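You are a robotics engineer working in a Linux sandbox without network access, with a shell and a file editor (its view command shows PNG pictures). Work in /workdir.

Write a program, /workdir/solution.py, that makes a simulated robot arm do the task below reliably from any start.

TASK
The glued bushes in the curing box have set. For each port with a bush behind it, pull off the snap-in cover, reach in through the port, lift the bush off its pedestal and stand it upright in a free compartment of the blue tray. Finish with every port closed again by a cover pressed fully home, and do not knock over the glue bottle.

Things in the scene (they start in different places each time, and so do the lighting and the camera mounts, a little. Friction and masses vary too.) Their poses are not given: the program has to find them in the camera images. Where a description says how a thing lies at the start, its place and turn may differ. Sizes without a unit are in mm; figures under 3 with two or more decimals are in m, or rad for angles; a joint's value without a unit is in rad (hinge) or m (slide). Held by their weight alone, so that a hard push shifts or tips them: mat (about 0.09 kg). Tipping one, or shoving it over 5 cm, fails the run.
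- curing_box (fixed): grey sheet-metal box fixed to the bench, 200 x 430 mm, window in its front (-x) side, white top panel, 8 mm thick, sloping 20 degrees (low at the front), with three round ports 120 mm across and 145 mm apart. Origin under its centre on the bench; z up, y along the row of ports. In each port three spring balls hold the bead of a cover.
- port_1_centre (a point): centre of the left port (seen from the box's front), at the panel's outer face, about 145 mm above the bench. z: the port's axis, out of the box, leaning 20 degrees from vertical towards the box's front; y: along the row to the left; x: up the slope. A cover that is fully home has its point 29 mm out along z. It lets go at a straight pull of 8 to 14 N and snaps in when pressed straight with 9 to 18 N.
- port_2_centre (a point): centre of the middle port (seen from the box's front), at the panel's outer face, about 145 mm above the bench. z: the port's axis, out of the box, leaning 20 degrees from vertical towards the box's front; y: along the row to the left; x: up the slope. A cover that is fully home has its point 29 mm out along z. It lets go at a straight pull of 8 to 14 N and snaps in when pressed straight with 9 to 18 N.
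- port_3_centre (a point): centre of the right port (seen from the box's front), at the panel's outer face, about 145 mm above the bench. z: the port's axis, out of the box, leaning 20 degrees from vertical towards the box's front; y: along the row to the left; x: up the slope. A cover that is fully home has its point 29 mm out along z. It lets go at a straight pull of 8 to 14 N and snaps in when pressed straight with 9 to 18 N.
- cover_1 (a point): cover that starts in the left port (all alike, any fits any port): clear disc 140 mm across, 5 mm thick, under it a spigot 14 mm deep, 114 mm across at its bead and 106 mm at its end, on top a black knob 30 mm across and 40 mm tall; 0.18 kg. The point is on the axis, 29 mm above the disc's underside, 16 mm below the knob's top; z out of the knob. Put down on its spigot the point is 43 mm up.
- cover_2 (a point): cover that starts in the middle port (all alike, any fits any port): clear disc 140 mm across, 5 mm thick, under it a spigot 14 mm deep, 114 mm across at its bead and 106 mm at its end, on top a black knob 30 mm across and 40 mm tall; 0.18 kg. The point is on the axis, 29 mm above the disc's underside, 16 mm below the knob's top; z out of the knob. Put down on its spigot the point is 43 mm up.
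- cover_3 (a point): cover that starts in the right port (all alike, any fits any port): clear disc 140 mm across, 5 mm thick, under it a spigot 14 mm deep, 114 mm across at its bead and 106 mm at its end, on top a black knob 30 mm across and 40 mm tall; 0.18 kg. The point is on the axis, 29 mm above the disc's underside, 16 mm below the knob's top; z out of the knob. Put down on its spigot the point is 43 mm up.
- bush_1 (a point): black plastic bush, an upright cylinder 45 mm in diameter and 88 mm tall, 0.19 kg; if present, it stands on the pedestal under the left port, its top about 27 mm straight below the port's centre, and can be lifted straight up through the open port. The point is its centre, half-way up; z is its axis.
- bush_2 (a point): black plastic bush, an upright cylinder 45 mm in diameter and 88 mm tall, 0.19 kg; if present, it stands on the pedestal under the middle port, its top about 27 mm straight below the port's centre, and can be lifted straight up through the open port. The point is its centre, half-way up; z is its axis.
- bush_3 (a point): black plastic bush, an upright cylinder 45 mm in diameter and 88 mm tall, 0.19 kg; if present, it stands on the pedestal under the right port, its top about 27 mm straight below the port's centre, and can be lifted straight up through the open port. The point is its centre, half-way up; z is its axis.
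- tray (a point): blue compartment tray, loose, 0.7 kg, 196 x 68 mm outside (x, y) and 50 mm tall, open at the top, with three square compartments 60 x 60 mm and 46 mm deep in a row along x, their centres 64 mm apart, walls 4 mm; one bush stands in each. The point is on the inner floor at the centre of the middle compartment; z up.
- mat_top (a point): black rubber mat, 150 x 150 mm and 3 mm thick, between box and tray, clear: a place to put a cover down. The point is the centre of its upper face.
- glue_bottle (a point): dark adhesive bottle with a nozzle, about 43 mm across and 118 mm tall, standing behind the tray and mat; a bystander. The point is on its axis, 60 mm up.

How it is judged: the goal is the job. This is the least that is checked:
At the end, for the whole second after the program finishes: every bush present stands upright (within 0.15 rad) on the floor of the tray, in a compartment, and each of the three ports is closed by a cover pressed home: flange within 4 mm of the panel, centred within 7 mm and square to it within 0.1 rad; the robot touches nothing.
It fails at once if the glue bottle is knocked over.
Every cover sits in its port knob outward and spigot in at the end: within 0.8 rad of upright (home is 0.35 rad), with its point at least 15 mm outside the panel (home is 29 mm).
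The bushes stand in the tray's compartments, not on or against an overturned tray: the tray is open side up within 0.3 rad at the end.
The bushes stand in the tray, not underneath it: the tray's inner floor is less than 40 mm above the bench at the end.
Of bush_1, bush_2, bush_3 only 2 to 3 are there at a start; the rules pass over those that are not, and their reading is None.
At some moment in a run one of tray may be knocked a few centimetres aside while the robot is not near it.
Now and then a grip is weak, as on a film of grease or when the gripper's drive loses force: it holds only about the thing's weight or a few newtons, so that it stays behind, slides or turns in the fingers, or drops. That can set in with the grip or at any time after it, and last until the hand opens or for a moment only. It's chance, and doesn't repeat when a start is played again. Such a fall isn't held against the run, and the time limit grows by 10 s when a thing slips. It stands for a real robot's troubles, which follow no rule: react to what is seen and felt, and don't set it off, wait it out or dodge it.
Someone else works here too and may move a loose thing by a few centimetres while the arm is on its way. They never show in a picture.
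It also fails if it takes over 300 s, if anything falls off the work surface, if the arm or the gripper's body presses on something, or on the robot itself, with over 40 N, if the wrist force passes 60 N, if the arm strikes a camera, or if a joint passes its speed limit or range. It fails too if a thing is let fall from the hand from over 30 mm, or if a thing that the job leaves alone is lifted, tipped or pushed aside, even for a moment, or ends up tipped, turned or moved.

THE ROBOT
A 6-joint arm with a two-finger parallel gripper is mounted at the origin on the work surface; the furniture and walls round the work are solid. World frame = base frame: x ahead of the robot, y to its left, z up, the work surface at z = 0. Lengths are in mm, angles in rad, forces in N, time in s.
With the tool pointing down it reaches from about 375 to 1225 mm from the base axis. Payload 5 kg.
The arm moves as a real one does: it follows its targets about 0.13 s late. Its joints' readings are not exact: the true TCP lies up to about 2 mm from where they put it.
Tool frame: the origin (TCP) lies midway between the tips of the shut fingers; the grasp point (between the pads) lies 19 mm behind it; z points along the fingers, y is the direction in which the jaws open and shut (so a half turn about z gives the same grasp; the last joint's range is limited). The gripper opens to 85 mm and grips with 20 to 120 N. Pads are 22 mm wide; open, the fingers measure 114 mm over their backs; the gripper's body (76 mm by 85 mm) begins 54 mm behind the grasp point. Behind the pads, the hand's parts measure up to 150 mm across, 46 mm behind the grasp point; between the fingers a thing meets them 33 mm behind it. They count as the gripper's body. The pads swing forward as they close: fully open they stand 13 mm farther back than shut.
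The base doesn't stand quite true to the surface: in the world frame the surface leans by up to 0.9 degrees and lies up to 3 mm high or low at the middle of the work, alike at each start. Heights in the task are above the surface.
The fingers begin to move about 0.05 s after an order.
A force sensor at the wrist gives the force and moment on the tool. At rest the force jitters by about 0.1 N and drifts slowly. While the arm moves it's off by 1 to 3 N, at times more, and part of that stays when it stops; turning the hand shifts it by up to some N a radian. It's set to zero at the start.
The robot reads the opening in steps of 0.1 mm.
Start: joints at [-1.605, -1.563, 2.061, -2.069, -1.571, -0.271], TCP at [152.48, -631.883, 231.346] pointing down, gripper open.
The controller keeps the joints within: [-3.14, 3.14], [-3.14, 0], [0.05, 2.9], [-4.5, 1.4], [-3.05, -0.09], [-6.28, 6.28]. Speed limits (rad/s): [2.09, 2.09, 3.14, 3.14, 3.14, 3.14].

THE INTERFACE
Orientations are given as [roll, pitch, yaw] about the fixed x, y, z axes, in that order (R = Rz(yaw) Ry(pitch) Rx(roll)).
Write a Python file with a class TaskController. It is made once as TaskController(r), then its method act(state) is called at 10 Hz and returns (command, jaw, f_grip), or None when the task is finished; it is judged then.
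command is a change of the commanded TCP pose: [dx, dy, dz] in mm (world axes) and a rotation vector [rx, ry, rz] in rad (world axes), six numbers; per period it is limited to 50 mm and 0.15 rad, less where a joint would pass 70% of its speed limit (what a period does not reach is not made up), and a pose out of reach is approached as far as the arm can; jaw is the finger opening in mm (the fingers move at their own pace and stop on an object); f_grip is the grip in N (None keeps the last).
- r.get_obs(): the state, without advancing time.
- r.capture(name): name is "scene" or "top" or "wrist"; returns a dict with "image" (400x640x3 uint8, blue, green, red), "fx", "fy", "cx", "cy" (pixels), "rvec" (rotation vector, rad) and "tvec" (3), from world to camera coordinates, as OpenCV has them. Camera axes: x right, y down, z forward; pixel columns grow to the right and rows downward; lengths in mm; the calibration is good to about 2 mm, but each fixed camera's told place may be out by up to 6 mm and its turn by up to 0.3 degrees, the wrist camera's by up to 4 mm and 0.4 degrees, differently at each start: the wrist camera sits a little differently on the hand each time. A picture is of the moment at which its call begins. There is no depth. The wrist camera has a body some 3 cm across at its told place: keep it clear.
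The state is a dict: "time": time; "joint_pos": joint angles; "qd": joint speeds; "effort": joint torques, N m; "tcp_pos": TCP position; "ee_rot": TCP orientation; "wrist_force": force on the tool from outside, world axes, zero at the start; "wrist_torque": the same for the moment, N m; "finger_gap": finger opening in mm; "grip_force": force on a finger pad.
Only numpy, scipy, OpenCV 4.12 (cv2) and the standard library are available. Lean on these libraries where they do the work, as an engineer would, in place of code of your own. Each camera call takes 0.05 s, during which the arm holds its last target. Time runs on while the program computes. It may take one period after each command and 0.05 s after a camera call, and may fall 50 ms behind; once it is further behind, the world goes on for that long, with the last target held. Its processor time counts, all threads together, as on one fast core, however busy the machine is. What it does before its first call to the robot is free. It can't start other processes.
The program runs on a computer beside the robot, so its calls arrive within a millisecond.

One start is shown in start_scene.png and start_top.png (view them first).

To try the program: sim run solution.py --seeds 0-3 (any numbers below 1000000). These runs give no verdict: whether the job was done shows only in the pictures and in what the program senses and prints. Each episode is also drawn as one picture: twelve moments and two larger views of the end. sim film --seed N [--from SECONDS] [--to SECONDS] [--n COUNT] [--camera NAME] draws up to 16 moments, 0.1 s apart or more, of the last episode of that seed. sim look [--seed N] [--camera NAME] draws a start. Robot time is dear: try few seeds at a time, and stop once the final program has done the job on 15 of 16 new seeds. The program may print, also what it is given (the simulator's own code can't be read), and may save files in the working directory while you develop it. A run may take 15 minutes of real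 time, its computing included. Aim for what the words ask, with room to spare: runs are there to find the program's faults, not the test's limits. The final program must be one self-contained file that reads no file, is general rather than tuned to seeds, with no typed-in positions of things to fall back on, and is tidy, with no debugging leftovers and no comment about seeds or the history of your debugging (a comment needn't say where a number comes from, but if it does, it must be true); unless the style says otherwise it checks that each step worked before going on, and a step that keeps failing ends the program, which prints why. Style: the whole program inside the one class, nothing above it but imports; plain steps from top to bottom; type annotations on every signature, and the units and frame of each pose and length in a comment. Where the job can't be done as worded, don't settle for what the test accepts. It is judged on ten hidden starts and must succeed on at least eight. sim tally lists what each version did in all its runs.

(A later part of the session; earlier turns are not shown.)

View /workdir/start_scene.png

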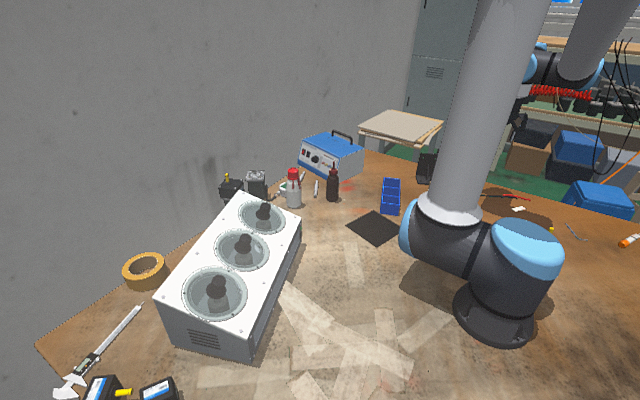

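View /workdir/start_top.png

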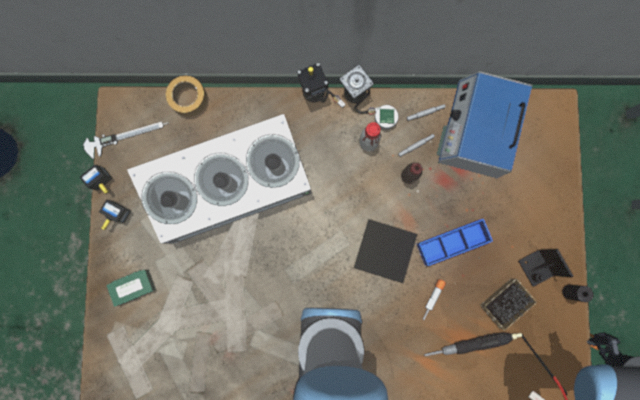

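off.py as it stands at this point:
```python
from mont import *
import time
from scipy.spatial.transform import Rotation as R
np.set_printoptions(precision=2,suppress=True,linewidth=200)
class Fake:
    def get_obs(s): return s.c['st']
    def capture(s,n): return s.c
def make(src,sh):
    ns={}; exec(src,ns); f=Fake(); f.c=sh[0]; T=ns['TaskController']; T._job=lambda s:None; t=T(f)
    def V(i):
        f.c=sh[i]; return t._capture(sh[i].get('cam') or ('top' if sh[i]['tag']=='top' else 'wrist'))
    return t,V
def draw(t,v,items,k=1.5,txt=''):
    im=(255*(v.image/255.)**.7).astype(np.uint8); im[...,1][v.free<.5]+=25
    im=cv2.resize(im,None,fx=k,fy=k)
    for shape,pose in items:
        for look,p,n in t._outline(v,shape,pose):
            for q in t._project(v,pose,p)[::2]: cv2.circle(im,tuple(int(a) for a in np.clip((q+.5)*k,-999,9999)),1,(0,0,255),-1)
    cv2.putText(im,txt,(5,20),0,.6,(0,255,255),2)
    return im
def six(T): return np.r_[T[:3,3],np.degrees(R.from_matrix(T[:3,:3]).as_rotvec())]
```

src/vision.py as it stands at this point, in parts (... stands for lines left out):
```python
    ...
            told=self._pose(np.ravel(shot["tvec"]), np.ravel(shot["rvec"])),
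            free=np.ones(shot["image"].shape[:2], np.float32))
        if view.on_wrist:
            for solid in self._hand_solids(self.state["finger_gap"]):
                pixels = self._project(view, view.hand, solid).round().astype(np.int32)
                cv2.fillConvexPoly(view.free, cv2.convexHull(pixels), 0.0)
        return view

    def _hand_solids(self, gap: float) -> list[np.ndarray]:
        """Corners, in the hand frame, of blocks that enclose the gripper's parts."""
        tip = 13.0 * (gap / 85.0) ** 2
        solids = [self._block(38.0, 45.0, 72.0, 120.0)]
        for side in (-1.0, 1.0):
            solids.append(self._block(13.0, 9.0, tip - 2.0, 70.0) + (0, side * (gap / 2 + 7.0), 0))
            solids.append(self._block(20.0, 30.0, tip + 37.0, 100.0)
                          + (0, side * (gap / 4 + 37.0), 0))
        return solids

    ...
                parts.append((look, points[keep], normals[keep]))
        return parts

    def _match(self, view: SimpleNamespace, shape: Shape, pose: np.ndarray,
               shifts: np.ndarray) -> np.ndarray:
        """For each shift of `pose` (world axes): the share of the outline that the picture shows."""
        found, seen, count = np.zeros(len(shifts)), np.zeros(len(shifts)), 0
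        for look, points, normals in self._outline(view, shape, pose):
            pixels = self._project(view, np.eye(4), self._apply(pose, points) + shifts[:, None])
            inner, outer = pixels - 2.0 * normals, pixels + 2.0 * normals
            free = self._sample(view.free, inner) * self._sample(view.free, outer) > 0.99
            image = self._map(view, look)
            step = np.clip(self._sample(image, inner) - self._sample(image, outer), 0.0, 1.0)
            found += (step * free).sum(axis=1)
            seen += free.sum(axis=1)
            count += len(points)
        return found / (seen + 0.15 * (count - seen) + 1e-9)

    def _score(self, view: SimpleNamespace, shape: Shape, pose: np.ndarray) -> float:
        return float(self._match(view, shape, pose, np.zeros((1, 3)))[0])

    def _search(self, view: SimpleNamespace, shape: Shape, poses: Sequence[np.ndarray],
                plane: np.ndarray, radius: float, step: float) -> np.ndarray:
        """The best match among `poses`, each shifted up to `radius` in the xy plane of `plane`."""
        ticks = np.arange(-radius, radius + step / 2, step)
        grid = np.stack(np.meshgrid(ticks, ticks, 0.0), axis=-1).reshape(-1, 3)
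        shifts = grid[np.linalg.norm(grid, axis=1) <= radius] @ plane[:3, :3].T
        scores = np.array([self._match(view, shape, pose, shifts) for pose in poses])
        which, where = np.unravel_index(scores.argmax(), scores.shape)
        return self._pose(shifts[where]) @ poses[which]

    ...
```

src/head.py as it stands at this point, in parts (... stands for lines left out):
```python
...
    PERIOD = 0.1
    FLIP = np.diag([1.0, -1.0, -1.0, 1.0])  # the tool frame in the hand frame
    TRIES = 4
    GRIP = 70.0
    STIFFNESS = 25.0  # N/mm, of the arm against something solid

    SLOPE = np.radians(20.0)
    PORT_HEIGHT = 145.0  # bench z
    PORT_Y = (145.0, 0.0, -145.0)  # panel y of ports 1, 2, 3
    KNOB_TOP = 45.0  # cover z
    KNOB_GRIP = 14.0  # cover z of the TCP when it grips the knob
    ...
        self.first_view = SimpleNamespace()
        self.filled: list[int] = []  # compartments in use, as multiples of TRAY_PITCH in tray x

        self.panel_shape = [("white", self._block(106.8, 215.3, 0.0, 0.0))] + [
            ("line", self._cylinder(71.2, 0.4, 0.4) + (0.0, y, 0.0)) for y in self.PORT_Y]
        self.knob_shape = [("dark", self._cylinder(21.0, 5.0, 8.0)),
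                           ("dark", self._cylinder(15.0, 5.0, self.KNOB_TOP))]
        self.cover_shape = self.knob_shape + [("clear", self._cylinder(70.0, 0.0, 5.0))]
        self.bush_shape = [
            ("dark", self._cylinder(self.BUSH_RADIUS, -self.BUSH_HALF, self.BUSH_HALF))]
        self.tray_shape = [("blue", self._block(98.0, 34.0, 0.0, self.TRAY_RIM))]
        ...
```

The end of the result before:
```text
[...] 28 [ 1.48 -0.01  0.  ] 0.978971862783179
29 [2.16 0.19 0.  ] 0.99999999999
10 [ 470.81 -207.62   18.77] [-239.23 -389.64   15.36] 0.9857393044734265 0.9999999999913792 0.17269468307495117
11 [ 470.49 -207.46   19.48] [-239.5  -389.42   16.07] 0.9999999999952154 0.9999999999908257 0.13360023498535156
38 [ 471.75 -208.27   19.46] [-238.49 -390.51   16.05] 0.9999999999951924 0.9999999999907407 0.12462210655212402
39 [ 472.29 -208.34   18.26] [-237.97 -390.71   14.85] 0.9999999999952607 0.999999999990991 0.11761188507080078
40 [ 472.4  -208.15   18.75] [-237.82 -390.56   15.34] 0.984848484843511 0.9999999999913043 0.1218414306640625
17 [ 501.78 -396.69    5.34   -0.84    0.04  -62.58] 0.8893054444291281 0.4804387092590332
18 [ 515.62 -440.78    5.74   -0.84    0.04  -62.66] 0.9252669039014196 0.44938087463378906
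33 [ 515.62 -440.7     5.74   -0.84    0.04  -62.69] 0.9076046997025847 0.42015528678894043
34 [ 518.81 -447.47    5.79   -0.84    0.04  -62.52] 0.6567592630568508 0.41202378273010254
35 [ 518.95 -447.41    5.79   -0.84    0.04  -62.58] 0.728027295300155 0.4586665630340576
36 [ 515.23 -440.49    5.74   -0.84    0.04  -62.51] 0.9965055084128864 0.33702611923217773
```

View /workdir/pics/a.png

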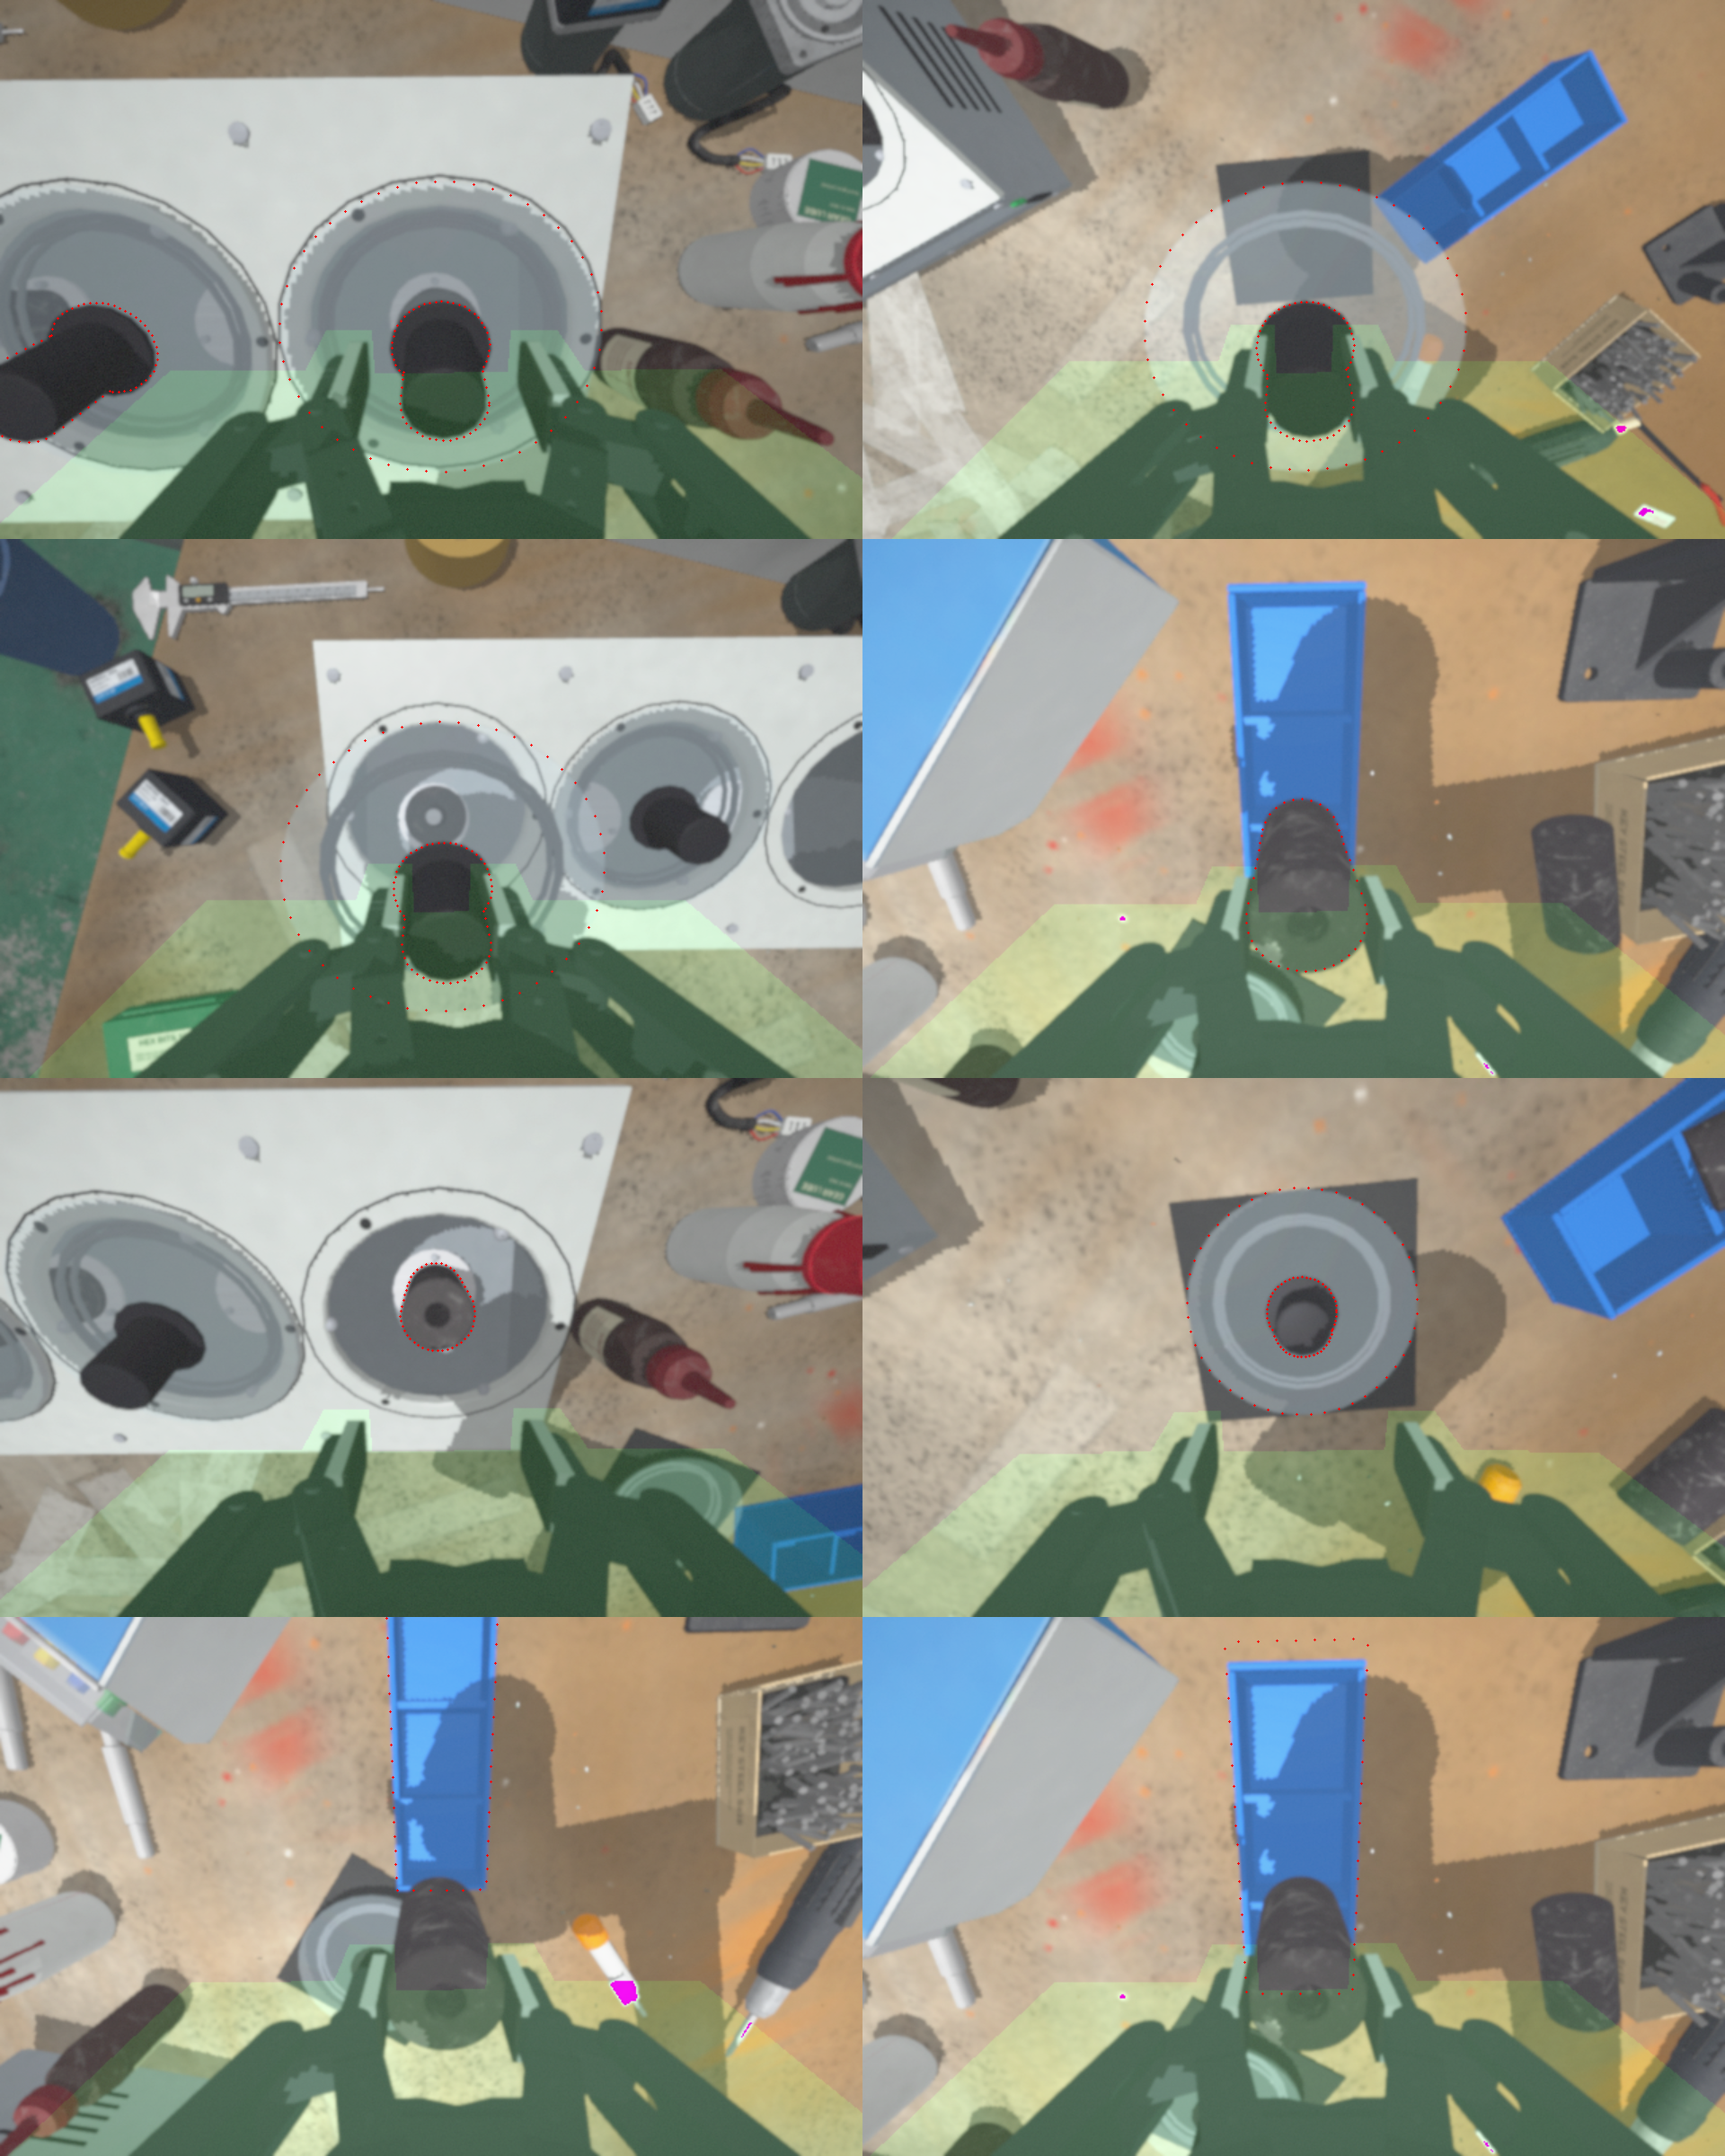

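```bash
cd /workdir; python3 - <<'E'
s=open('src/vision.py').read()
s=s.replace('''self._block(38.0, 45.0, 72.0, 120.0)''','''self._block(25.0, 40.0, 88.0, 120.0)''')
s=s.replace('''self._block(20.0, 30.0, tip + 37.0, 100.0)
                          + (0, side * (gap / 4 + 37.0), 0))''','''self._block(17.0, 30.0, tip + 46.0, 100.0)
                          + (0, side * (gap / 4 + 35.0), 0))''')
s=s.replace('''            for solid in self._hand_solids(self.state["finger_gap"]):
                pixels = self._project(view, view.hand, solid).round().astype(np.int32)
                cv2.fillConvexPoly(view.free, cv2.convexHull(pixels), 0.0)
        return view
''','''            for solid in self._hand_solids(self.state["finger_gap"]):
                self._hide(view, view.hand, solid)
        return view

    def _hide(self, view: SimpleNamespace, pose: np.ndarray, corners: np.ndarray) -> None:
        """Leaves out the part of the picture that a solid, given in the frame `pose`, covers."""
        pixels = self._project(view, pose, corners).round().astype(np.int32)
        cv2.fillConvexPoly(view.free, cv2.convexHull(pixels), 0.0)
''')
a=s.index('    def _match');b=s.index('    def _search')
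s=s[:a]+'''    def _match(self, view: SimpleNamespace, shape: Shape, pose: np.ndarray,
               shifts: np.ndarray) -> tuple[np.ndarray, np.ndarray]:
        """For each shift of `pose` (world axes): outline points on an edge, and points in view."""
        found, seen = np.zeros(len(shifts)), np.zeros(len(shifts))
        for look, points, normals in self._outline(view, shape, pose):
            pixels = self._project(view, np.eye(4), self._apply(pose, points) + shifts[:, None])
            inner, outer = pixels - 2.0 * normals, pixels + 2.0 * normals
            free = self._sample(view.free, inner) * self._sample(view.free, outer) > 0.99
            image = self._map(view, look)
            step = np.clip(self._sample(image, inner) - self._sample(image, outer), 0.0, 1.0)
            found += (step * free).sum(axis=1)
            seen += free.sum(axis=1)
        return found, seen

    def _score(self, view: SimpleNamespace, shape: Shape, pose: np.ndarray) -> float:
        """The share, 0 to 1, of the outline in view that lies on an edge."""
        found, seen = self._match(view, shape, pose, np.zeros((1, 3)))
        return float(found[0] / max(seen[0], 25.0))

'''+s[b:]
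s=s.replace('''        scores = np.array([self._match(view, shape, pose, shifts) for pose in poses])
''','''        matches = np.array([self._match(view, shape, pose, shifts) for pose in poses])
        scores = matches[:, 0] - 0.4 * matches[:, 1]
''')
open('src/vision.py','w').write(s)
E
cat > src/job.py <<'E'
    # ------------------------------------------------------------------ the job

    def _job(self) -> Steps:
        """The first cover waits on the mat; each later one closes the port emptied before it."""
        self._look_from_above()
        ports = yield from self._survey_box()
        spare = yield from self._move_cover(self._port(ports[0]), None)
        yield from self._move_bush(ports[0])
        for emptied, port in zip(ports, ports[1:]):
            yield from self._move_cover(self._port(port), emptied)
            yield from self._move_bush(port)
        yield from self._move_cover(spare, ports[-1])
        print(f"Done at {self.state['time']:.1f} s: {len(ports)} bushes moved, all ports closed.")

    def _port(self, port: int) -> np.ndarray:
        return self._at(self.panel, y=self.PORT_Y[port])

    def _pedestal(self, port: int) -> np.ndarray:
        """The pose of a bush that stands under this port."""
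        return self._at(self.bench, y=self.PORT_Y[port],
                        z=self.PORT_HEIGHT - self.BUSH_SUNK - self.BUSH_HALF)

    def _set_panel(self, panel: np.ndarray) -> None:
        self.panel = panel
        self.bench = self._at(self._at(panel, pitch=self.SLOPE), z=-self.PORT_HEIGHT)

    # ------------------------------------------------------------------ finding the things

    def _look_from_above(self) -> None:
        """Finds box, tray and mat to about a centimetre with the top camera."""
        view = self.first_view = self._capture("top")
        self._set_panel(self._find_panel(view))
        hue, saturation, value = cv2.split(cv2.cvtColor(view.image, cv2.COLOR_BGR2HSV))
        blue = (hue > 100) & (hue < 130) & (saturation > 110)
        self.tray = self._find_rectangle(view, blue, 40.0, (200.0, 72.0), self.tray_shape, "tray")
        self.mat = self._find_rectangle(view, (value < 80) & ~blue, 0.0, (150.0, 150.0),
                                        self.mat_shape, "mat")

    def _find_panel(self, view: SimpleNamespace) -> np.ndarray:
        """Matches a drawing of the panel against a plan view of the arm's reach."""
        cell, half = 5.0, 250.0
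        x, y = np.meshgrid(np.arange(0.0, 1200.0, cell), np.arange(-1000.0, 1000.0, cell))
        ground = np.dstack([x, y, np.full_like(x, self.PORT_HEIGHT)])
        plan = self._sample(self._map(view, "white"), self._project(view, np.eye(4), ground))
        u, v = np.meshgrid(*[np.arange(-half, half + 1.0, cell)] * 2)
        matches = []
        for yaw in np.radians(np.arange(-88.0, 90.0, 4.0)):
            across, along = u * np.cos(yaw) + v * np.sin(yaw), v * np.cos(yaw) - u * np.sin(yaw)
            radius = np.min([np.hypot(across, along - port) for port in self.PORT_Y], axis=0)
            drawing = np.select([radius < 20, radius < 66, (abs(across) < 100) & (abs(along) < 215)],
                                [0.1, 0.55, 1.0], 0.35).astype(np.float32)
            _, score, _, (i, j) = cv2.minMaxLoc(
                cv2.matchTemplate(plan, drawing, cv2.TM_CCOEFF_NORMED))
            matches.append((score, x[j, i] + half, y[j, i] + half, yaw))
        score, box_x, box_y, yaw = max(matches)
        if score < 0.45:
            raise self.Failed("the top camera does not show the box")
        guess = self._at(np.eye(4), box_x, box_y, self.PORT_HEIGHT, yaw, -self.SLOPE)
        return self._fit([view], self.panel_shape, guess, (8, 8, 0, 0, 0, 0.05), (6.0, 4.0, 3.0))

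    def _blobs(self, view: SimpleNamespace, mask: np.ndarray,
               height: float) -> list[tuple[np.ndarray, float, float]]:
        """Pose on the bench (x along the longer side), length and width of each blob in a mask.

        The blobs are measured in the plane at bench z = `height`.
        """
        mask = cv2.morphologyEx(mask.astype(np.uint8), cv2.MORPH_OPEN, np.ones((3, 3), np.uint8))
        camera = np.linalg.inv(self._camera(view) @ self.bench)  # in the bench frame
        blobs = []
        for contour in cv2.findContours(mask, cv2.RETR_EXTERNAL, cv2.CHAIN_APPROX_SIMPLE)[0]:
            rays = np.c_[(contour[:, 0] - view.centre) / view.focal, np.ones(len(contour))]
            rays = rays @ camera[:3, :3].T
            points = camera[:3, 3] + rays * (height - camera[2, 3]) / rays[:, 2:]
            (x, y), (a, b), angle = cv2.minAreaRect(points[:, :2].astype(np.float32))
            yaw = np.radians(angle if a >= b else angle + 90.0)
            blobs.append((self._at(self.bench, x, y, yaw=yaw), max(a, b), min(a, b)))
        return blobs

    def _find_rectangle(self, view: SimpleNamespace, mask: np.ndarray, height: float,
                        size: tuple[float, float], shape: Shape, name: str) -> np.ndarray:
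        """The pose of the blob of about this size whose outline fits `shape` best."""
        poses = [self._fit([view], shape, pose, (10, 10, 0, 0, 0, 0.1), (6.0, 4.0, 2.0))
                 for pose, length, width in self._blobs(view, mask, height)
                 if abs(length - size[0]) + abs(width - size[1]) < 70.0]
        scores = [self._score(view, shape, pose) for pose in poses]
        if max(scores, default=0.0) < 0.6:
            raise self.Failed(f"the top camera does not show the {name}")
        return self._outward(poses[int(np.argmax(scores))])

    def _outward(self, pose: np.ndarray) -> np.ndarray:
        """The pose, or its half turn about z if that makes x point away from the robot's base."""
        return pose if pose[:2, 0] @ pose[:2, 3] >= 0 else self._at(pose, yaw=np.pi)

    def _survey_box(self) -> Steps:
        """Measures the box and the wrist camera's mount; returns the ports that have a bush."""
        yield from self._move(self._at(self.bench, -120.0, -450.0, 330.0, yaw=-1.0), settle=False)
        views = []
        for pose in (self._at(self.panel, 0.0, -20.0, 150.0, yaw=-1.3),
                     self._at(self.panel, -40.0, 0.0, 130.0),
                     self._at(self.panel, 0.0, 20.0, 150.0, yaw=1.3),
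                     self._at(self.bench, z=self.PORT_HEIGHT + 170.0)):
            yield from self._move(pose)
            views.append(self._capture("wrist"))
        panel = self._fit(views, self.panel_shape, self.panel, (8, 8, 8, 0.02, 0.02, 0.03),
                          (16.0, 10.0, 6.0, 3.0, 2.0), calibrate=True)
        self._set_panel(panel)
        if min(self._score(view, self.panel_shape[:1], panel) for view in views) < 0.6:
            raise self.Failed("the wrist camera does not show the panel where it should be")
        ports = [port for port in range(3) if self._has_bush(views, port)]
        print("Bushes behind ports", [port + 1 for port in ports])
        if not ports:
            raise self.Failed("no bush is to be seen")

        # Pictures leave the height in doubt by a few mm; a touch on a knob settles it.
        error = yield from self._touch_knob(ports[0], 6.0)
        if abs(error) > 8.0:
            raise self.Failed("the first knob is not at the height at which it was seen")
        self._set_panel(self._fit(views, self.panel_shape, self._at(panel, z=error),
                                  (8, 8, 0, 0.02, 0.02, 0.03), (8.0, 5.0, 3.0, 2.0), calibrate=True))
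        self.tray, self.mat = self._level(self.tray, 0.0), self._level(self.mat, 0.0)
        return ports

    def _level(self, pose: np.ndarray, height: float) -> np.ndarray:
        """The pose set upright at bench z = `height`, keeping its place and its heading."""
        x, y, _ = self._local(self.bench, pose)
        heading = self.bench[:3, :3].T @ pose[:3, 0]
        return self._at(self.bench, x, y, height, yaw=np.arctan2(heading[1], heading[0]))

    def _has_bush(self, views: Sequence[SimpleNamespace], port: int) -> bool:
        """Whether, seen through the cover, the bush's place is darker than the rest of the box."""
        ratios = []
        for view in views:
            masks = []
            for pose, corners in ((self._port(port), self._cylinder(47.0, -8.0, -8.0)),
                                  (self._port(port), self._cylinder(25.0, 0.0, self.KNOB_TOP)),
                                  (self._pedestal(port), self._cylinder(17.0, -44.0, 44.0)),
                                  (self._pedestal(port), self._cylinder(27.0, -48.0, 48.0))):
                pixels = self._project(view, pose, corners).round().astype(np.int32)
                masks.append(cv2.fillConvexPoly(np.zeros_like(view.free),
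                                                cv2.convexHull(pixels), 1.0) > 0)
            window, knob, core, around = masks
            window &= ~knob & (view.free > 0)
            grey = cv2.cvtColor(view.image, cv2.COLOR_BGR2GRAY)
            bush, rest = grey[window & core], grey[window & ~around]
            if bush.size > 50 and rest.size > 50:
                ratios.append(bush / np.median(rest))
        if not ratios:
            raise self.Failed(f"cannot see behind port {port + 1}")
        return bool(np.median(np.concatenate(ratios)) < 0.88)

    # ------------------------------------------------------------------ covers

    def _move_cover(self, cover: np.ndarray, port: int | None) -> Steps:
        """Takes the cover near the pose `cover` to a port, or for None to the mat; returns its pose."""
        for _ in range(self.TRIES):
            try:
                cover = yield from self._locate_cover(cover)
                held = yield from self._pick_cover(cover)
                if port is None:
                    return (yield from self._park_cover(held))
                yield from self._close_port(held, port)
                return self._port(port)
            except self.Lost as reason:
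                print(f"{self.state['time']:.1f} s: {reason}")
                yield from self._let_go()
                cover = self._resting_cover(self.target)
        raise self.Failed("a cover could not be moved")

    def _resting_cover(self, above: np.ndarray) -> np.ndarray:
        """The pose of a cover that lies straight below `above`, on the panel or on the bench."""
        x, y, _ = self._local(self.bench, above)
        if abs(x) < 100.0 and abs(y) < 215.0:
            return self._at(self.panel, x / np.cos(self.SLOPE), y, 5.0)
        return self._at(self.bench, x, y, self.SPIGOT)

    def _locate_cover(self, guess: np.ndarray) -> Steps:
        """Returns the pose of the cover that lies within some centimetres of `guess`."""
        self.jaw = 60.0
        yield from self._travel(self._at(guess, x=-25.0, z=110.0))
        view = self._capture("wrist")
        cover = self._search(view, self.cover_shape, [guess], guess, 70.0, 2.5)
        cover = self._fit([view], self.cover_shape, cover, (5, 5, 5, 0.1, 0.1, 0))
        if self._score(view, self.knob_shape, cover) < 0.8:
            raise self.Lost("the cover is not to be seen")
        for port in range(3):
            if self._score(view, self.knob_shape, self._port(port)) > 0.85 \
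                    and np.linalg.norm(self._local(self._port(port), cover)) < 12.0:
                return self._port(port)
        return cover

    def _pick_cover(self, cover: np.ndarray) -> Steps:
        """Grips the knob and pulls straight; returns the cover's pose in the hand frame."""
        yield from self._move(self._at(cover, z=self.KNOB_TOP + 15.0))
        if self._score(self._capture("wrist"), self.knob_shape, cover) < 0.6:
            raise self.Lost("the cover has moved")
        yield from self._move(self._at(cover, z=self.KNOB_GRIP + 10.0), 60.0)
        yield from self._feel(-cover[:3, 2], 10.0)
        if self._local(cover, self._hand())[2] > self.KNOB_GRIP + 9.0:
            raise self.Lost("the fingers ran into the cover")
        yield from self._grip(30.0)
        gripped = self.target
        yield from self._move(self._at(gripped, z=18.0), 25.0)
        held = self._held(self.cover_shape, self.KNOB_GRIP)
        if -held[2, 3] > self.KNOB_GRIP + 9.0:
            raise self.Lost("the knob slid in the fingers")
        return held

    def _park_cover(self, held: np.ndarray) -> Steps:
        """Puts the cover (`held`: its pose in the hand frame) on the mat; returns its pose."""
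        x, y, _ = self._local(self.bench, self.mat)
        yield from self._move(self._at(self.target, z=15.0), self.CARRY, settle=False)
        yield from self._travel(self._at(self.bench, x, y, self.TRAVEL_HEIGHT))
        view = self._capture("wrist")
        self._hide(view, view.hand @ held, self._cylinder(24.0, 0.0, self.KNOB_TOP))
        mat = self._search(view, self.mat_shape,
                           [self._at(self.mat, yaw=a) for a in np.arange(-0.3, 0.31, 0.06)],
                           self.bench, 60.0, 4.0)
        if self._score(view, self.mat_shape, mat) > 0.5:
            self.mat = mat

        # A little off the mat's centre, on the side away from the tray.
        centre = self._local(self.bench, self.mat)
        away = centre - self._local(self.bench, self.tray)
        x, y, _ = centre + 12.0 * away / np.linalg.norm(away)
        spot = self._at(self.bench, x, y, self.MAT_TOP + self.SPIGOT)
        yield from self._move(self._at(spot, z=60.0) @ np.linalg.inv(held), self.CARRY)
        held = self._held(self.cover_shape, self.KNOB_GRIP)
        yield from self._move(self._at(spot, z=10.0) @ np.linalg.inv(held), 60.0)
        yield from self._feel(-spot[:3, 2], 20.0)
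        yield from self._let_go()
        return (yield from self._locate_cover(spot))

    def _close_port(self, held: np.ndarray, port: int) -> Steps:
        """Presses the cover (`held`: its pose in the hand frame) into a port and checks it."""
        home = self._port(port)
        beside = np.linalg.norm(self._local(home, self.target)[:2]) < 180.0
        if self._over_box(self.target) and not beside:
            clear = self.KNOB_TOP + self.SPIGOT + 20.0  # cover's port z for passing over a knob
            x, y, _ = self._local(self.panel, self.target @ held)
            yield from self._move(self._at(self.panel, x, y, clear) @ np.linalg.inv(held),
                                  self.CARRY, settle=False)
            yield from self._move(self._at(home, z=clear) @ np.linalg.inv(held),
                                  self.CARRY, settle=False)
        else:
            yield from self._move(self._at(self.target, z=15.0), self.CARRY, settle=False)
        yield from self._travel(self._at(home, z=33.0) @ np.linalg.inv(held))
        held = self._held(self.cover_shape, self.KNOB_GRIP)
        yield from self._move(self._at(home, z=self.SPIGOT + 5.0) @ np.linalg.inv(held), 60.0)
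        yield from self._press(-home[:3, 2], self.SPIGOT + 15.0, 20.0)
        yield from self._let_go()

        yield from self._move(self._at(home, x=-10.0, z=85.0))
        view = self._capture("wrist")
        cover = self._fit([view], self.knob_shape, home, (5, 5, 0, 0, 0, 0), (8.0, 5.0, 3.0))
        if self._score(view, self.knob_shape, cover) < 0.8 \
                or np.linalg.norm(self._local(home, cover)) > 5.0:
            raise self.Lost("the cover is not in the middle of its port")
        if abs((yield from self._touch_knob(port, 22.0))) > 2.5:
            raise self.Lost("the cover is not home")

    def _touch_knob(self, port: int, force: float) -> Steps:
        """Presses on a knob with shut fingers; returns how far it stands above home, along port z."""
        home = self._port(port)
        self.jaw = 0.0
        yield from self._travel(self._at(home, z=self.KNOB_TOP + 25.0), settle=False)
        yield from self._move(self._at(home, z=self.KNOB_TOP + 11.0), 60.0)
        yield from self._press(-home[:3, 2], 20.0, force, steer=False)
        error = self._local(home, self._hand())[2] - self.KNOB_TOP
        yield from self._move(self._at(home, z=self.KNOB_TOP + 35.0), limit=45.0)
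        return float(error)

    # ------------------------------------------------------------------ bushes

    def _move_bush(self, port: int) -> Steps:
        """Takes the bush behind an open port to a free compartment."""
        bush = self._pedestal(port)
        slot = next(slot for slot in (0, 1, -1) if slot not in self.filled)
        for _ in range(self.TRIES):
            try:
                held = yield from self._pick_bush(bush)
                yield from self._place_bush(held, slot)
                self.filled.append(slot)
                return
            except self.Lost as reason:
                print(f"{self.state['time']:.1f} s: {reason}")
                yield from self._let_go()
        raise self.Failed(f"the bush from port {port + 1} could not be moved")

    def _pick_bush(self, guess: np.ndarray) -> Steps:
        """Grips an upright bush and lifts it clear; returns its pose in the hand frame."""
        self.jaw = 54.0
        yield from self._travel(self._at(guess, x=-30.0, z=140.0))
        view = self._capture("wrist")
        bush = self._search(view, self.bush_shape, [guess], guess, 10.0, 1.0)
        bush = self._fit([view], self.bush_shape, bush, (2, 2, 0, 0, 0, 0), (3.0, 2.0))
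        if self._score(view, self.bush_shape, bush) < 0.6:
            raise self.Lost("the bush is not to be seen")
        yield from self._move(self._at(bush, z=90.0), settle=False)
        yield from self._move(self._at(bush, z=self.BUSH_HALF + 3.0), 80.0)
        yield from self._feel(-bush[:3, 2], self.BUSH_HALF + 3.0 - self.BUSH_GRIP)
        if self._local(bush, self._hand())[2] > self.BUSH_GRIP + 8.0:
            raise self.Lost("the fingers ran into something on the way to the bush")
        yield from self._grip(2 * self.BUSH_RADIUS)
        yield from self._move(self._at(self.target, z=120.0), 120.0)
        return self._held(self.bush_shape, self.BUSH_GRIP)

    def _place_bush(self, held: np.ndarray, slot: int) -> Steps:
        """Stands the bush (`held`: its pose in the hand frame) in a compartment and checks it."""
        # The hand is turned so that the camera looks past the bush at the nearer end of the tray.
        yaw = np.pi if slot < 0 else 0.0
        standing = self.TRAY_FLOOR + self.BUSH_HALF  # tray z of a bush on the floor
        above_bushes = standing + 2 * self.BUSH_HALF + 22.0
        above_rim = self.TRAY_RIM + self.BUSH_HALF + 12.0
        for _ in range(self.TRIES):
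            yield from self._travel(self._at(self.tray, z=above_bushes + self.BUSH_GRIP, yaw=yaw))
            held = self._held(self.bush_shape, self.BUSH_GRIP)
            if not self._locate_tray(held, 70.0):
                continue
            for height in (above_bushes, above_rim):
                spot = self._at(self.tray, x=slot * self.TRAY_PITCH, yaw=yaw)
                yield from self._move(self._at(spot, z=height) @ np.linalg.inv(held), 120.0)
                held = self._held(self.bush_shape, self.BUSH_GRIP)
                seen = self._locate_tray(held, 8.0)
                if not seen:
                    break
            if seen:
                spot = self._at(self.tray, x=slot * self.TRAY_PITCH, yaw=yaw)
                yield from self._move(self._at(spot, z=above_rim) @ np.linalg.inv(held), 60.0)
                yield from self._feel(-spot[:3, 2], above_rim - standing + 8.0)
                if self._local(spot, self._hand() @ held)[2] < standing + 15.0:
                    break
            print(f"{self.state['time']:.1f} s: the tray is not where it was seen")
        else:
            raise self.Failed("the bush could not be brought into its compartment")
        yield from self._let_go()
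        yield from self._move(self._at(spot, x=-25.0, z=160.0))
        view = self._capture("wrist")
        bush = self._search(view, self.bush_shape, [self._at(spot, z=standing)], spot, 10.0, 1.0)
        if self._score(view, self.bush_shape, bush) < 0.6:
            raise self.Lost("the bush does not stand in its compartment")

    def _locate_tray(self, held: np.ndarray, radius: float) -> bool:
        """Updates the tray's pose if it is seen within `radius` of where it was."""
        view = self._capture("wrist")
        self._hide(view, view.hand @ held, self._cylinder(25.0, -47.0, 47.0))
        turns = np.arange(-(radius // 10), radius // 10 + 1) * 0.06
        tray = self._search(view, self.tray_shape, [self._at(self.tray, yaw=a) for a in turns],
                            self.bench, radius, 3.0 if radius > 20.0 else 1.0)
        tray = self._fit([view], self.tray_shape, tray, (4, 4, 0, 0, 0, 0.04))
        if self._score(view, self.tray_shape, tray) < 0.8:
            return False
        self.tray = tray
        return True

    # ------------------------------------------------------------------ the hand

    def _grip(self, width: float) -> Steps:
        """Shuts the fingers and checks that they hold a thing of this width."""
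        self.jaw = 0.0
        yield from self._wait(0.6)
        if abs(self.state["finger_gap"] - width) > 5.0:
            raise self.Lost("the fingers missed their grip")
        self.holding = True

    def _held(self, shape: Shape, grip: float) -> np.ndarray:
        """The pose, in the hand frame, of the thing that was gripped with the TCP at its z = `grip`."""
        view = self._capture("wrist")
        pads = self._at(view.hand, z=12.0)
        poses = [self._at(self._at(pads, pitch=a), z=-12.0 - grip)
                 for a in np.arange(-0.4, 0.41, 0.08)]
        between_pads = view.hand @ self._pose((0, 0, 0), (np.pi / 2, 0, 0))
        pose = self._search(view, shape, poses, between_pads, 24.0, 2.0)
        pose = self._fit([view], shape, pose, (3, 1, 4, 0, 0.08, 0))
        return np.linalg.inv(view.hand) @ pose

    def _let_go(self) -> Steps:
        """Opens the fingers and draws the hand back."""
        self.holding = False
        self.jaw = 56.0
        yield from self._wait(0.5)
        yield from self._move(self._at(self.target, z=45.0), 120.0, settle=False)

E
cat > src/motion.py <<'E'
    # ------------------------------------------------------------------ motion

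    def _step(self, pose: np.ndarray) -> Steps:
        """One period towards the hand pose `pose`."""
        turn = Rotation.from_matrix(pose[:3, :3] @ self.target[:3, :3].T).as_rotvec()
        command = np.r_[pose[:3, 3] - self.target[:3, 3], turn]
        self.target = pose
        yield command, self.jaw, self.GRIP
        if self.holding and self.state["finger_gap"] < 20.0:
            self.holding = False
            raise self.Lost("the fingers lost what they held")

    def _wait(self, seconds: float) -> Steps:
        for _ in range(round(seconds / self.PERIOD)):
            yield from self._step(self.target)

    def _over_box(self, pose: np.ndarray) -> bool:
        x, y, _ = self._local(self.bench, pose)
        return bool(x > self.LANE + 20.0 and abs(y) < 260.0)

    def _travel(self, goal: np.ndarray, settle: bool = True) -> Steps:
        """Goes to a hand pose; the box is left and reached by its front, away from the bottle."""
        speed = self.CARRY if self.holding else self.FREE
        start, end = self._local(self.bench, self.target), self._local(self.bench, goal)
        leaves, reaches = self._over_box(self.target), self._over_box(goal)

        def place(pose: np.ndarray, x: float, y: float, z: float) -> np.ndarray:
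            moved = pose.copy()
            moved[:3, 3] = self._apply(self.bench, np.array([x, y, max(z, self.TRAVEL_HEIGHT)]))
            return moved

        route = []
        if not (leaves and reaches) and np.linalg.norm((end - start)[:2]) > 45.0:
            route.append(place(self.target, *start))
            if leaves and start[2] < 280.0:
                route.append(place(self.target, self.LANE, start[1], start[2]))
            if reaches and end[2] < 280.0:
                route.append(place(goal, self.LANE, end[1], end[2]))
            route.append(place(goal, *end))
        for pose in route + [goal]:
            yield from self._move(pose, speed, settle=False)
        if settle:
            yield from self._wait(0.4)

    def _move(self, goal: np.ndarray, speed: float = FREE, settle: bool = True,
              limit: float = 25.0) -> Steps:
        """Goes straight to a hand pose at up to `speed` mm/s; backs off at a force over `limit`."""
        start, force = self.target, self.state["wrist_force"]
        shift = goal[:3, 3] - start[:3, 3]
        turn = Rotation.from_matrix(goal[:3, :3] @ start[:3, :3].T).as_rotvec()
        # Long turns go the way that keeps the last joint within its range.
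        wrist = self.state["joint_pos"][5]
        if np.linalg.norm(turn) > 2.0 and abs(wrist - turn[2]) > 4.2:
            turn *= 1.0 - 2 * np.pi / np.linalg.norm(turn)
        distance, angle = np.linalg.norm(shift), np.linalg.norm(turn)
        seconds = max(1.5 * distance / speed, 1.5 * angle / self.TURN,
                      np.sqrt(6.0 * distance / (4.0 * speed)))
        count = int(np.ceil(seconds / self.PERIOD)) if distance + 100.0 * angle > 0.05 else 0
        for i in range(1, count + 1):
            share = (i / count) ** 2 * (3.0 - 2.0 * i / count)
            pose = self._pose(turn=share * turn) @ start
            pose[:3, 3] = start[:3, 3] + share * shift
            yield from self._step(pose)
            if np.linalg.norm(self.state["wrist_force"] - force) > limit:
                yield from self._step(self._pose(-3.0 * shift / (distance + 1e-9)) @ self._hand())
                raise self.Failed("the hand ran into something")
        if settle:
            yield from self._wait(0.4)

    def _feel(self, direction: np.ndarray, distance: float) -> Steps:
        """Creeps along a world direction for `distance` or until a touch, and rests there lightly."""
        start, force = self.target, self.state["wrist_force"]
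        for travelled in np.r_[np.arange(1.2, distance, 1.2), distance, distance]:
            yield from self._step(self._pose(travelled * direction) @ start)
            if (force - self.state["wrist_force"]) @ direction > 3.5:
                reached = (self._hand()[:3, 3] - start[:3, 3]) @ direction
                yield from self._step(self._pose((reached - 0.3) * direction) @ start)
                break
        yield from self._wait(0.1)

    def _press(self, direction: np.ndarray, distance: float, force: float,
               steer: bool = True) -> Steps:
        """Presses along a world direction with `force`, for at most `distance`.

        With `steer` the hand gives way to side forces.
        """
        start, rest, steady = self.target, self.state["wrist_force"], 0
        while steady < 3 and (self.target - start)[:3, 3] @ direction < distance:
            felt = self.state["wrist_force"] - rest
            push = -felt @ direction
            steady = steady + 1 if push > 0.85 * force else 0
            shift = direction * np.clip(0.5 * (force - push) / self.STIFFNESS, -0.5, 0.7)
            if push < 2.0:
                shift = direction * 0.7
            side = felt + push * direction
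            if steer and np.linalg.norm(side) > 2.0:
                shift += np.clip(0.03 * side, -0.3, 0.3)
            yield from self._step(self._pose(shift) @ self.target)
        print('PRESS',np.round(self.state["wrist_force"] - rest,1),np.round(self._local(start,self._hand()),1))

E
python3 - <<'E'
s=open('/workdir/src/head.py').read()
s=s.replace('''    GRIP = 70.0
''','''    GRIP = 70.0
    FREE, CARRY = 400.0, 250.0  # top speeds, mm/s, with the hand empty and full
    TURN = 1.2  # top speed of turning, rad/s
    TRAVEL_HEIGHT = 175.0  # bench z of the TCP on the way between box, mat and tray
    LANE = -170.0  # bench x of the way along the front of the box
''')
open('/workdir/src/head.py','w').write(s)
E
cat > src/dev.py <<'E'


import pickle, sys
np.set_printoptions(precision=1,suppress=True,linewidth=200)
_Base=TaskController
class TaskController(_Base):
    DROP=__DROP__
    def __init__(s,r):
        s.shots=[];s.log=[];s.marks=[];s.ngrip=0;s.tg=None;s.n=0
        class Rec:
            def get_obs(_): return r.get_obs()
            def capture(_,n):
                c=r.capture(n);c=dict(c);c.update(st=s.state,tag=n,cam=n,fits=[]);s.shots.append(c);return c
        super().__init__(Rec())
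    def act(s,st):
        s.log.append((st,s.target))
        try: out=super().act(st)
        except BaseException:
            s.dump(); raise
        if out is None or st['time']>295: s.dump()
        return out
    def dump(s):
        c=s.shots[0]; name='%d_%d'%(abs(c['tvec'][0])*10,abs(c['tvec'][1])*10); print('dump',name)
        pickle.dump((s.shots,s.log,s.panel,s.mount),open('/workdir/d/r_%s.pkl'%name,'wb'))
    def say(s,*a): print('   %.1f'%s.state['time'],*a)
    def _capture(s,n):
        v=super()._capture(n); v.rec=s.shots[-1]; return v
    def _score(s,v,shape,pose):
        x=super()._score(v,shape,pose); who=sys._getframe(1).f_code.co_name
        name=[k for k,w in s.__dict__.items() if w is shape]
        v.rec['fits'].append((name[0] if name else 'panel_shape',pose,x,who))
        if x<__LOW__ and not (who=='_locate_cover' and x<.5): s.say('score',len(s.shots)-1,who,name,round(x,2))
        return x
    def _held(s,shape,*a):
        h=super()._held(shape,*a); v=s.shots[-1]
        v['fits'].append(('bush_shape' if shape is s.bush_shape else 'cover_shape',s._hand()@h,0,'held'))
        s.say('held',len(s.shots)-1,h[:3,3],round(np.degrees(np.arctan2(h[0,2],h[2,2])),1),'F',round(s.state['grip_force']),round(s.state['finger_gap'],1)); return h
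    def _touch_knob(s,*a):
        e=yield from super()._touch_knob(*a); s.say('touch',round(e,2),'mount',s.mount[:3,3]); return e
    def _feel(s,d,dist):
        t=s.target; r=yield from super()._feel(d,dist); g=(s._hand()-t)[:3,3]@d
        if g<dist-1: s.say('feel',sys._getframe(1).f_code.co_name,round(g,1),'of',round(dist,1))
        return r
    def _grip(s,*a):
        yield from super()._grip(*a); s.ngrip+=1; s.tg=s.state['time']
    def _step(s,pose):
        if s.holding and s.ngrip in s.DROP and s.state['time']-s.tg>s.DROP[s.ngrip]:
            if s.n<3:
                s.n+=1; s.jaw=50. if s.state['finger_gap']>36 and s.n<2 or s.jaw==50 else 44.
                if s.n==1: s.say('INJECT')
            else:
                s.jaw=0.; s.n=0; s.DROP={k:v for k,v in s.DROP.items() if k!=s.ngrip}
        yield from super()._step(pose)
E
cat > build.sh <<'E'
#!/bin/bash
cd /workdir
cat src/head.py src/job.py src/motion.py src/vision.py src/geom.py > solution.py
(cat solution.py; sed "s/__DROP__/${1:-dict()}/;s/__LOW__/${2:-0.9}/" src/dev.py) > dev.py
E
cat > show.py <<'E'
from off import *
import os
f=sys.argv[1]; sh,log,P,M=pickle.load(open('d/r_%s.pkl'%f,'rb'))
t,V=make(open('solution.py').read(),sh); t.mount=M
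idx=[]
for a in sys.argv[2:]:
    a=[int(x) for x in a.split('-')]; idx+=range(a[0],min(a[-1]+1,len(sh)))
ims=[]
for i in idx:
    fs=sh[i]['fits']; fs=[f for f in fs if f[2]>.3 or f[3]=='held' or len(fs)==1]
    ims.append(draw(t,V(i),[(getattr(t,n),p) for n,p,_,_ in fs],1,'%d t=%.1f '%(i,sh[i]['st']['time'])+' '.join('%s %.2f'%(w[1:9],x) for _,_,x,w in fs[:3])))
mont(ims)
E
chmod +x build.sh; ./build.sh; time sim run dev.py --seeds 0-1
```

```text
seed 0: ran (135.28 s, 1.13 s of it while the program computed)
  peaks (forces smoothed over 0.04 s; joint_speed as a share of its limit): {'wrist_N': 31.38, 'joint_speed': 0.45}; upsets: ['tray knocked at 61.5 s']
  printed:
       0.0 score 0 _find_rectangle ['mat_shape'] 0.29
       0.0 score 0 _find_rectangle ['mat_shape'] 0.2
    Bushes behind ports [1, 3]
    PRESS [-6.6 -2.6  7.7] [ 0.2  0.  -8.5]
       15.7 touch 2.49 mount [ 0.2  3.6 -3.5]
       22.1 held 7 [ -0.   -0.8 -15.2] 0.8 F 70 28.3
       27.4 score 8 _park_cover ['mat_shape'] 0.88
       28.6 held 9 [ -0.2  -0.5 -15. ] 0.8 F 70 28.3
       31.8 feel _park_cover 12.6 of 20.0
       44.4 held 12 [  0.   -0.4 -23.9] 1.2 F 71 42.4
       50.4 held 13 [  0.   -0.5 -23.4] 1.2 F 71 42.4
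       51.1 held 15 [  0.3  -0.4 -23. ] 1.4 F 71 42.4
       52.5 held 17 [ -0.   -0.4 -23.5] 0.9 F 71 42.4
       58.6 feel _place_bush 60.6 of 66.0
       69.8 held 22 [ -1.4  -1.  -16. ] 1.0 F 70 28.2
       73.4 held 23 [ -1.3  -0.9 -15.6] 1.5 F 70 28.2
    PRESS [-8.5 -2.8 16.3] [ -0.4  -0.1 -20.1]
    PRESS [-16.3  -6.4  20. ] [  0.4   0.1 -11.4]
       85.0 touch -0.4 mount [ 0.3  3.3 -1.1]
       93.0 held 26 [ -0.6  -0.6 -24.7] 1.5 F 71 42.2
       97.3 held 27 [ -1.2  -0.7 -25.6] 0.7 F 71 42.2
       99.2 held 29 [ -0.7  -0.7 -24.6] 1.5 F 71 42.2
       100.6 held 31 [ -1.   -0.6 -25.1] 0.9 F 71 42.2
       106.8 feel _place_bush 61.3 of 66.0
       109.0 score 33 _place_bush ['bush_shape'] 0.87
       117.5 held 36 [ -0.1  -0.9 -14.1] -0.5 F 28 29.2
       121.7 held 37 [ -1.8  -0.7 -15.3] -1.6 F 69 28.3
    PRESS [-7.6 -1.1 16.2] [ -0.2  -0.2 -20.1]
    PRESS [-17.8  -1.8  19.9] [  0.4  -0.2 -12. ]
       134.0 touch -1.0 mount [ 0.3  3.3 -1.1]
    Done at 134.0 s: 2 bushes moved, all ports closed.
    dump 245_5717
seed 1: ran (196.67 s, 1.18 s of it while the program computed)
  peaks (forces smoothed over 0.04 s; joint_speed as a share of its limit): {'wrist_N': 32.19, 'joint_speed': 0.46}; upsets: ['tray knocked at 42.6 s']
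  printed:
       0.0 score 0 _find_rectangle ['mat_shape'] 0.41
       0.0 score 0 _find_rectangle ['mat_shape'] 0.37
    Bushes behind ports [1, 2, 3]
    PRESS [-9.3 -4.5 12. ] [ 0.3 -0.  -8.3]
       15.9 touch 2.72 mount [-3.5  2.9 -3.4]
       22.3 held 7 [ -0.   -0.1 -32.3] 0.1 F 29 28.6
    22.3 s: the knob slid in the fingers
       30.3 held 10 [ -0.5  -0.2 -15. ] 0.7 F 70 28.3
       36.0 held 12 [ -0.2  -0.3 -14.7] 0.7 F 70 28.3
       39.3 feel _park_cover 14.0 of 20.0
       45.0 score 14 _pick_bush ['bush_shape'] 0.8
       49.2 feel _pick_bush 22.7 of 24.0
       51.7 held 15 [ -0.    0.  -25.2] 0.8 F 71 42.5
       57.3 held 16 [  0.1   0.1 -24.6] 0.7 F 71 42.5
       58.8 held 18 [ -0.   -0.1 -24.8] 0.8 F 71 42.5
       60.2 held 20 [ -3.7  -0.4 -30.8] -2.6 F 71 42.5
       78.3 held 25 [ -0.9  -0.2 -16. ] 0.7 F 70 28.3
       80.1 held 26 [ -0.6  -0.3 -15.3] 1.3 F 70 28.3
    PRESS [-8.3 -3.8 16.5] [ -0.4   0.  -19.7]
    PRESS [-14.9  -7.4  19. ] [  0.5  -0.  -11. ]
       91.5 touch -0.01 mount [-3.2  2.6 -0.7]
       92.7 score 28 _pick_bush ['bush_shape'] 0.78
       99.3 held 29 [ -0.    0.3 -25.3] 0.5 F 71 42.4
       104.5 held 30 [ -0.2   0.  -26.1] -0.6 F 71 42.4
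       106.2 held 32 [ -0.4   0.1 -25.9] 0.5 F 71 42.4
       107.6 held 34 [ -3.5   0.5 -25.7] -4.3 F 71 42.4
       114.2 feel _place_bush 63.7 of 66.0
       116.4 score 36 _place_bush ['bush_shape'] 0.82
       125.7 held 39 [ -0.5  -0.2 -20.9] -7.8 F 70 28.2
       127.5 held 40 [ -1.3  -0.4 -23.8] -11.6 F 70 28.2
    PRESS [-7.4 -3.1 16.2] [  1.8   0.2 -17.2]
       135.4 score 41 _close_port ['knob_shape'] 0.87
    PRESS [-16.8  -5.7  20. ] [  0.4  -0.1 -11.8]
       139.9 touch -0.76 mount [-3.2  2.6 -0.7]
       141.1 score 42 _pick_bush ['bush_shape'] 0.82
       147.7 held 43 [  0.4  -0.  -24.7] 0.5 F 71 42.3
       152.0 held 44 [ -0.5  -0.  -26. ] -0.5 F 71 42.2
       153.7 held 46 [ -0.3   0.  -37.2] 5.2 F 71 42.2
       153.8 score 47 _locate_tray ['tray_shape'] 0.8
    153.8 s: the tray is not where it was seen
       154.9 held 48 [ -0.4  -0.  -25.9] -0.4 F 71 42.2
       156.4 held 50 [ -1.4  -0.  -38.3] 4.0 F 71 42.2
       156.4 score 51 _locate_tray ['tray_shape'] 0.8
    156.4 s: the tray is not where it was seen
       157.6 held 52 [ -0.4  -0.  -25.8] -0.2 F 71 42.2
       159.0 held 54 [ -1.5  -0.  -38.1] 3.9 F 71 42.2
       159.1 score 55 _locate_tray ['tray_shape'] 0.8
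       160.3 held 56 [ -1.8  -0.  -27.7] -1.0 F 71 42.2
       169.3 score 58 _place_bush ['bush_shape'] 0.86
       178.1 held 61 [ -0.2  -0.2 -14.8] -0.4 F 28 29.2
       182.0 held 62 [ -2.4  -0.1 -17.9] -0.6 F 69 28.2
    PRESS [-7.2 -2.6 16.6] [ -1.    0.2 -23. ]
    PRESS [-16.6  -3.   19.4] [  0.4  -0.2 -12.4]
       195.4 touch -1.38 mount [-3.2  2.6 -0.7]
    Done at 195.4 s: 3 bushes moved, all ports closed.
    dump 185_5367
seed 0 drawn, picture: /workdir/pics/film_6_0.png
seed 1 drawn, picture: /workdir/pics/film_6_1.png
2 run

real	7m5.197s
user	0m0.072s
sys	0m0.015s
```

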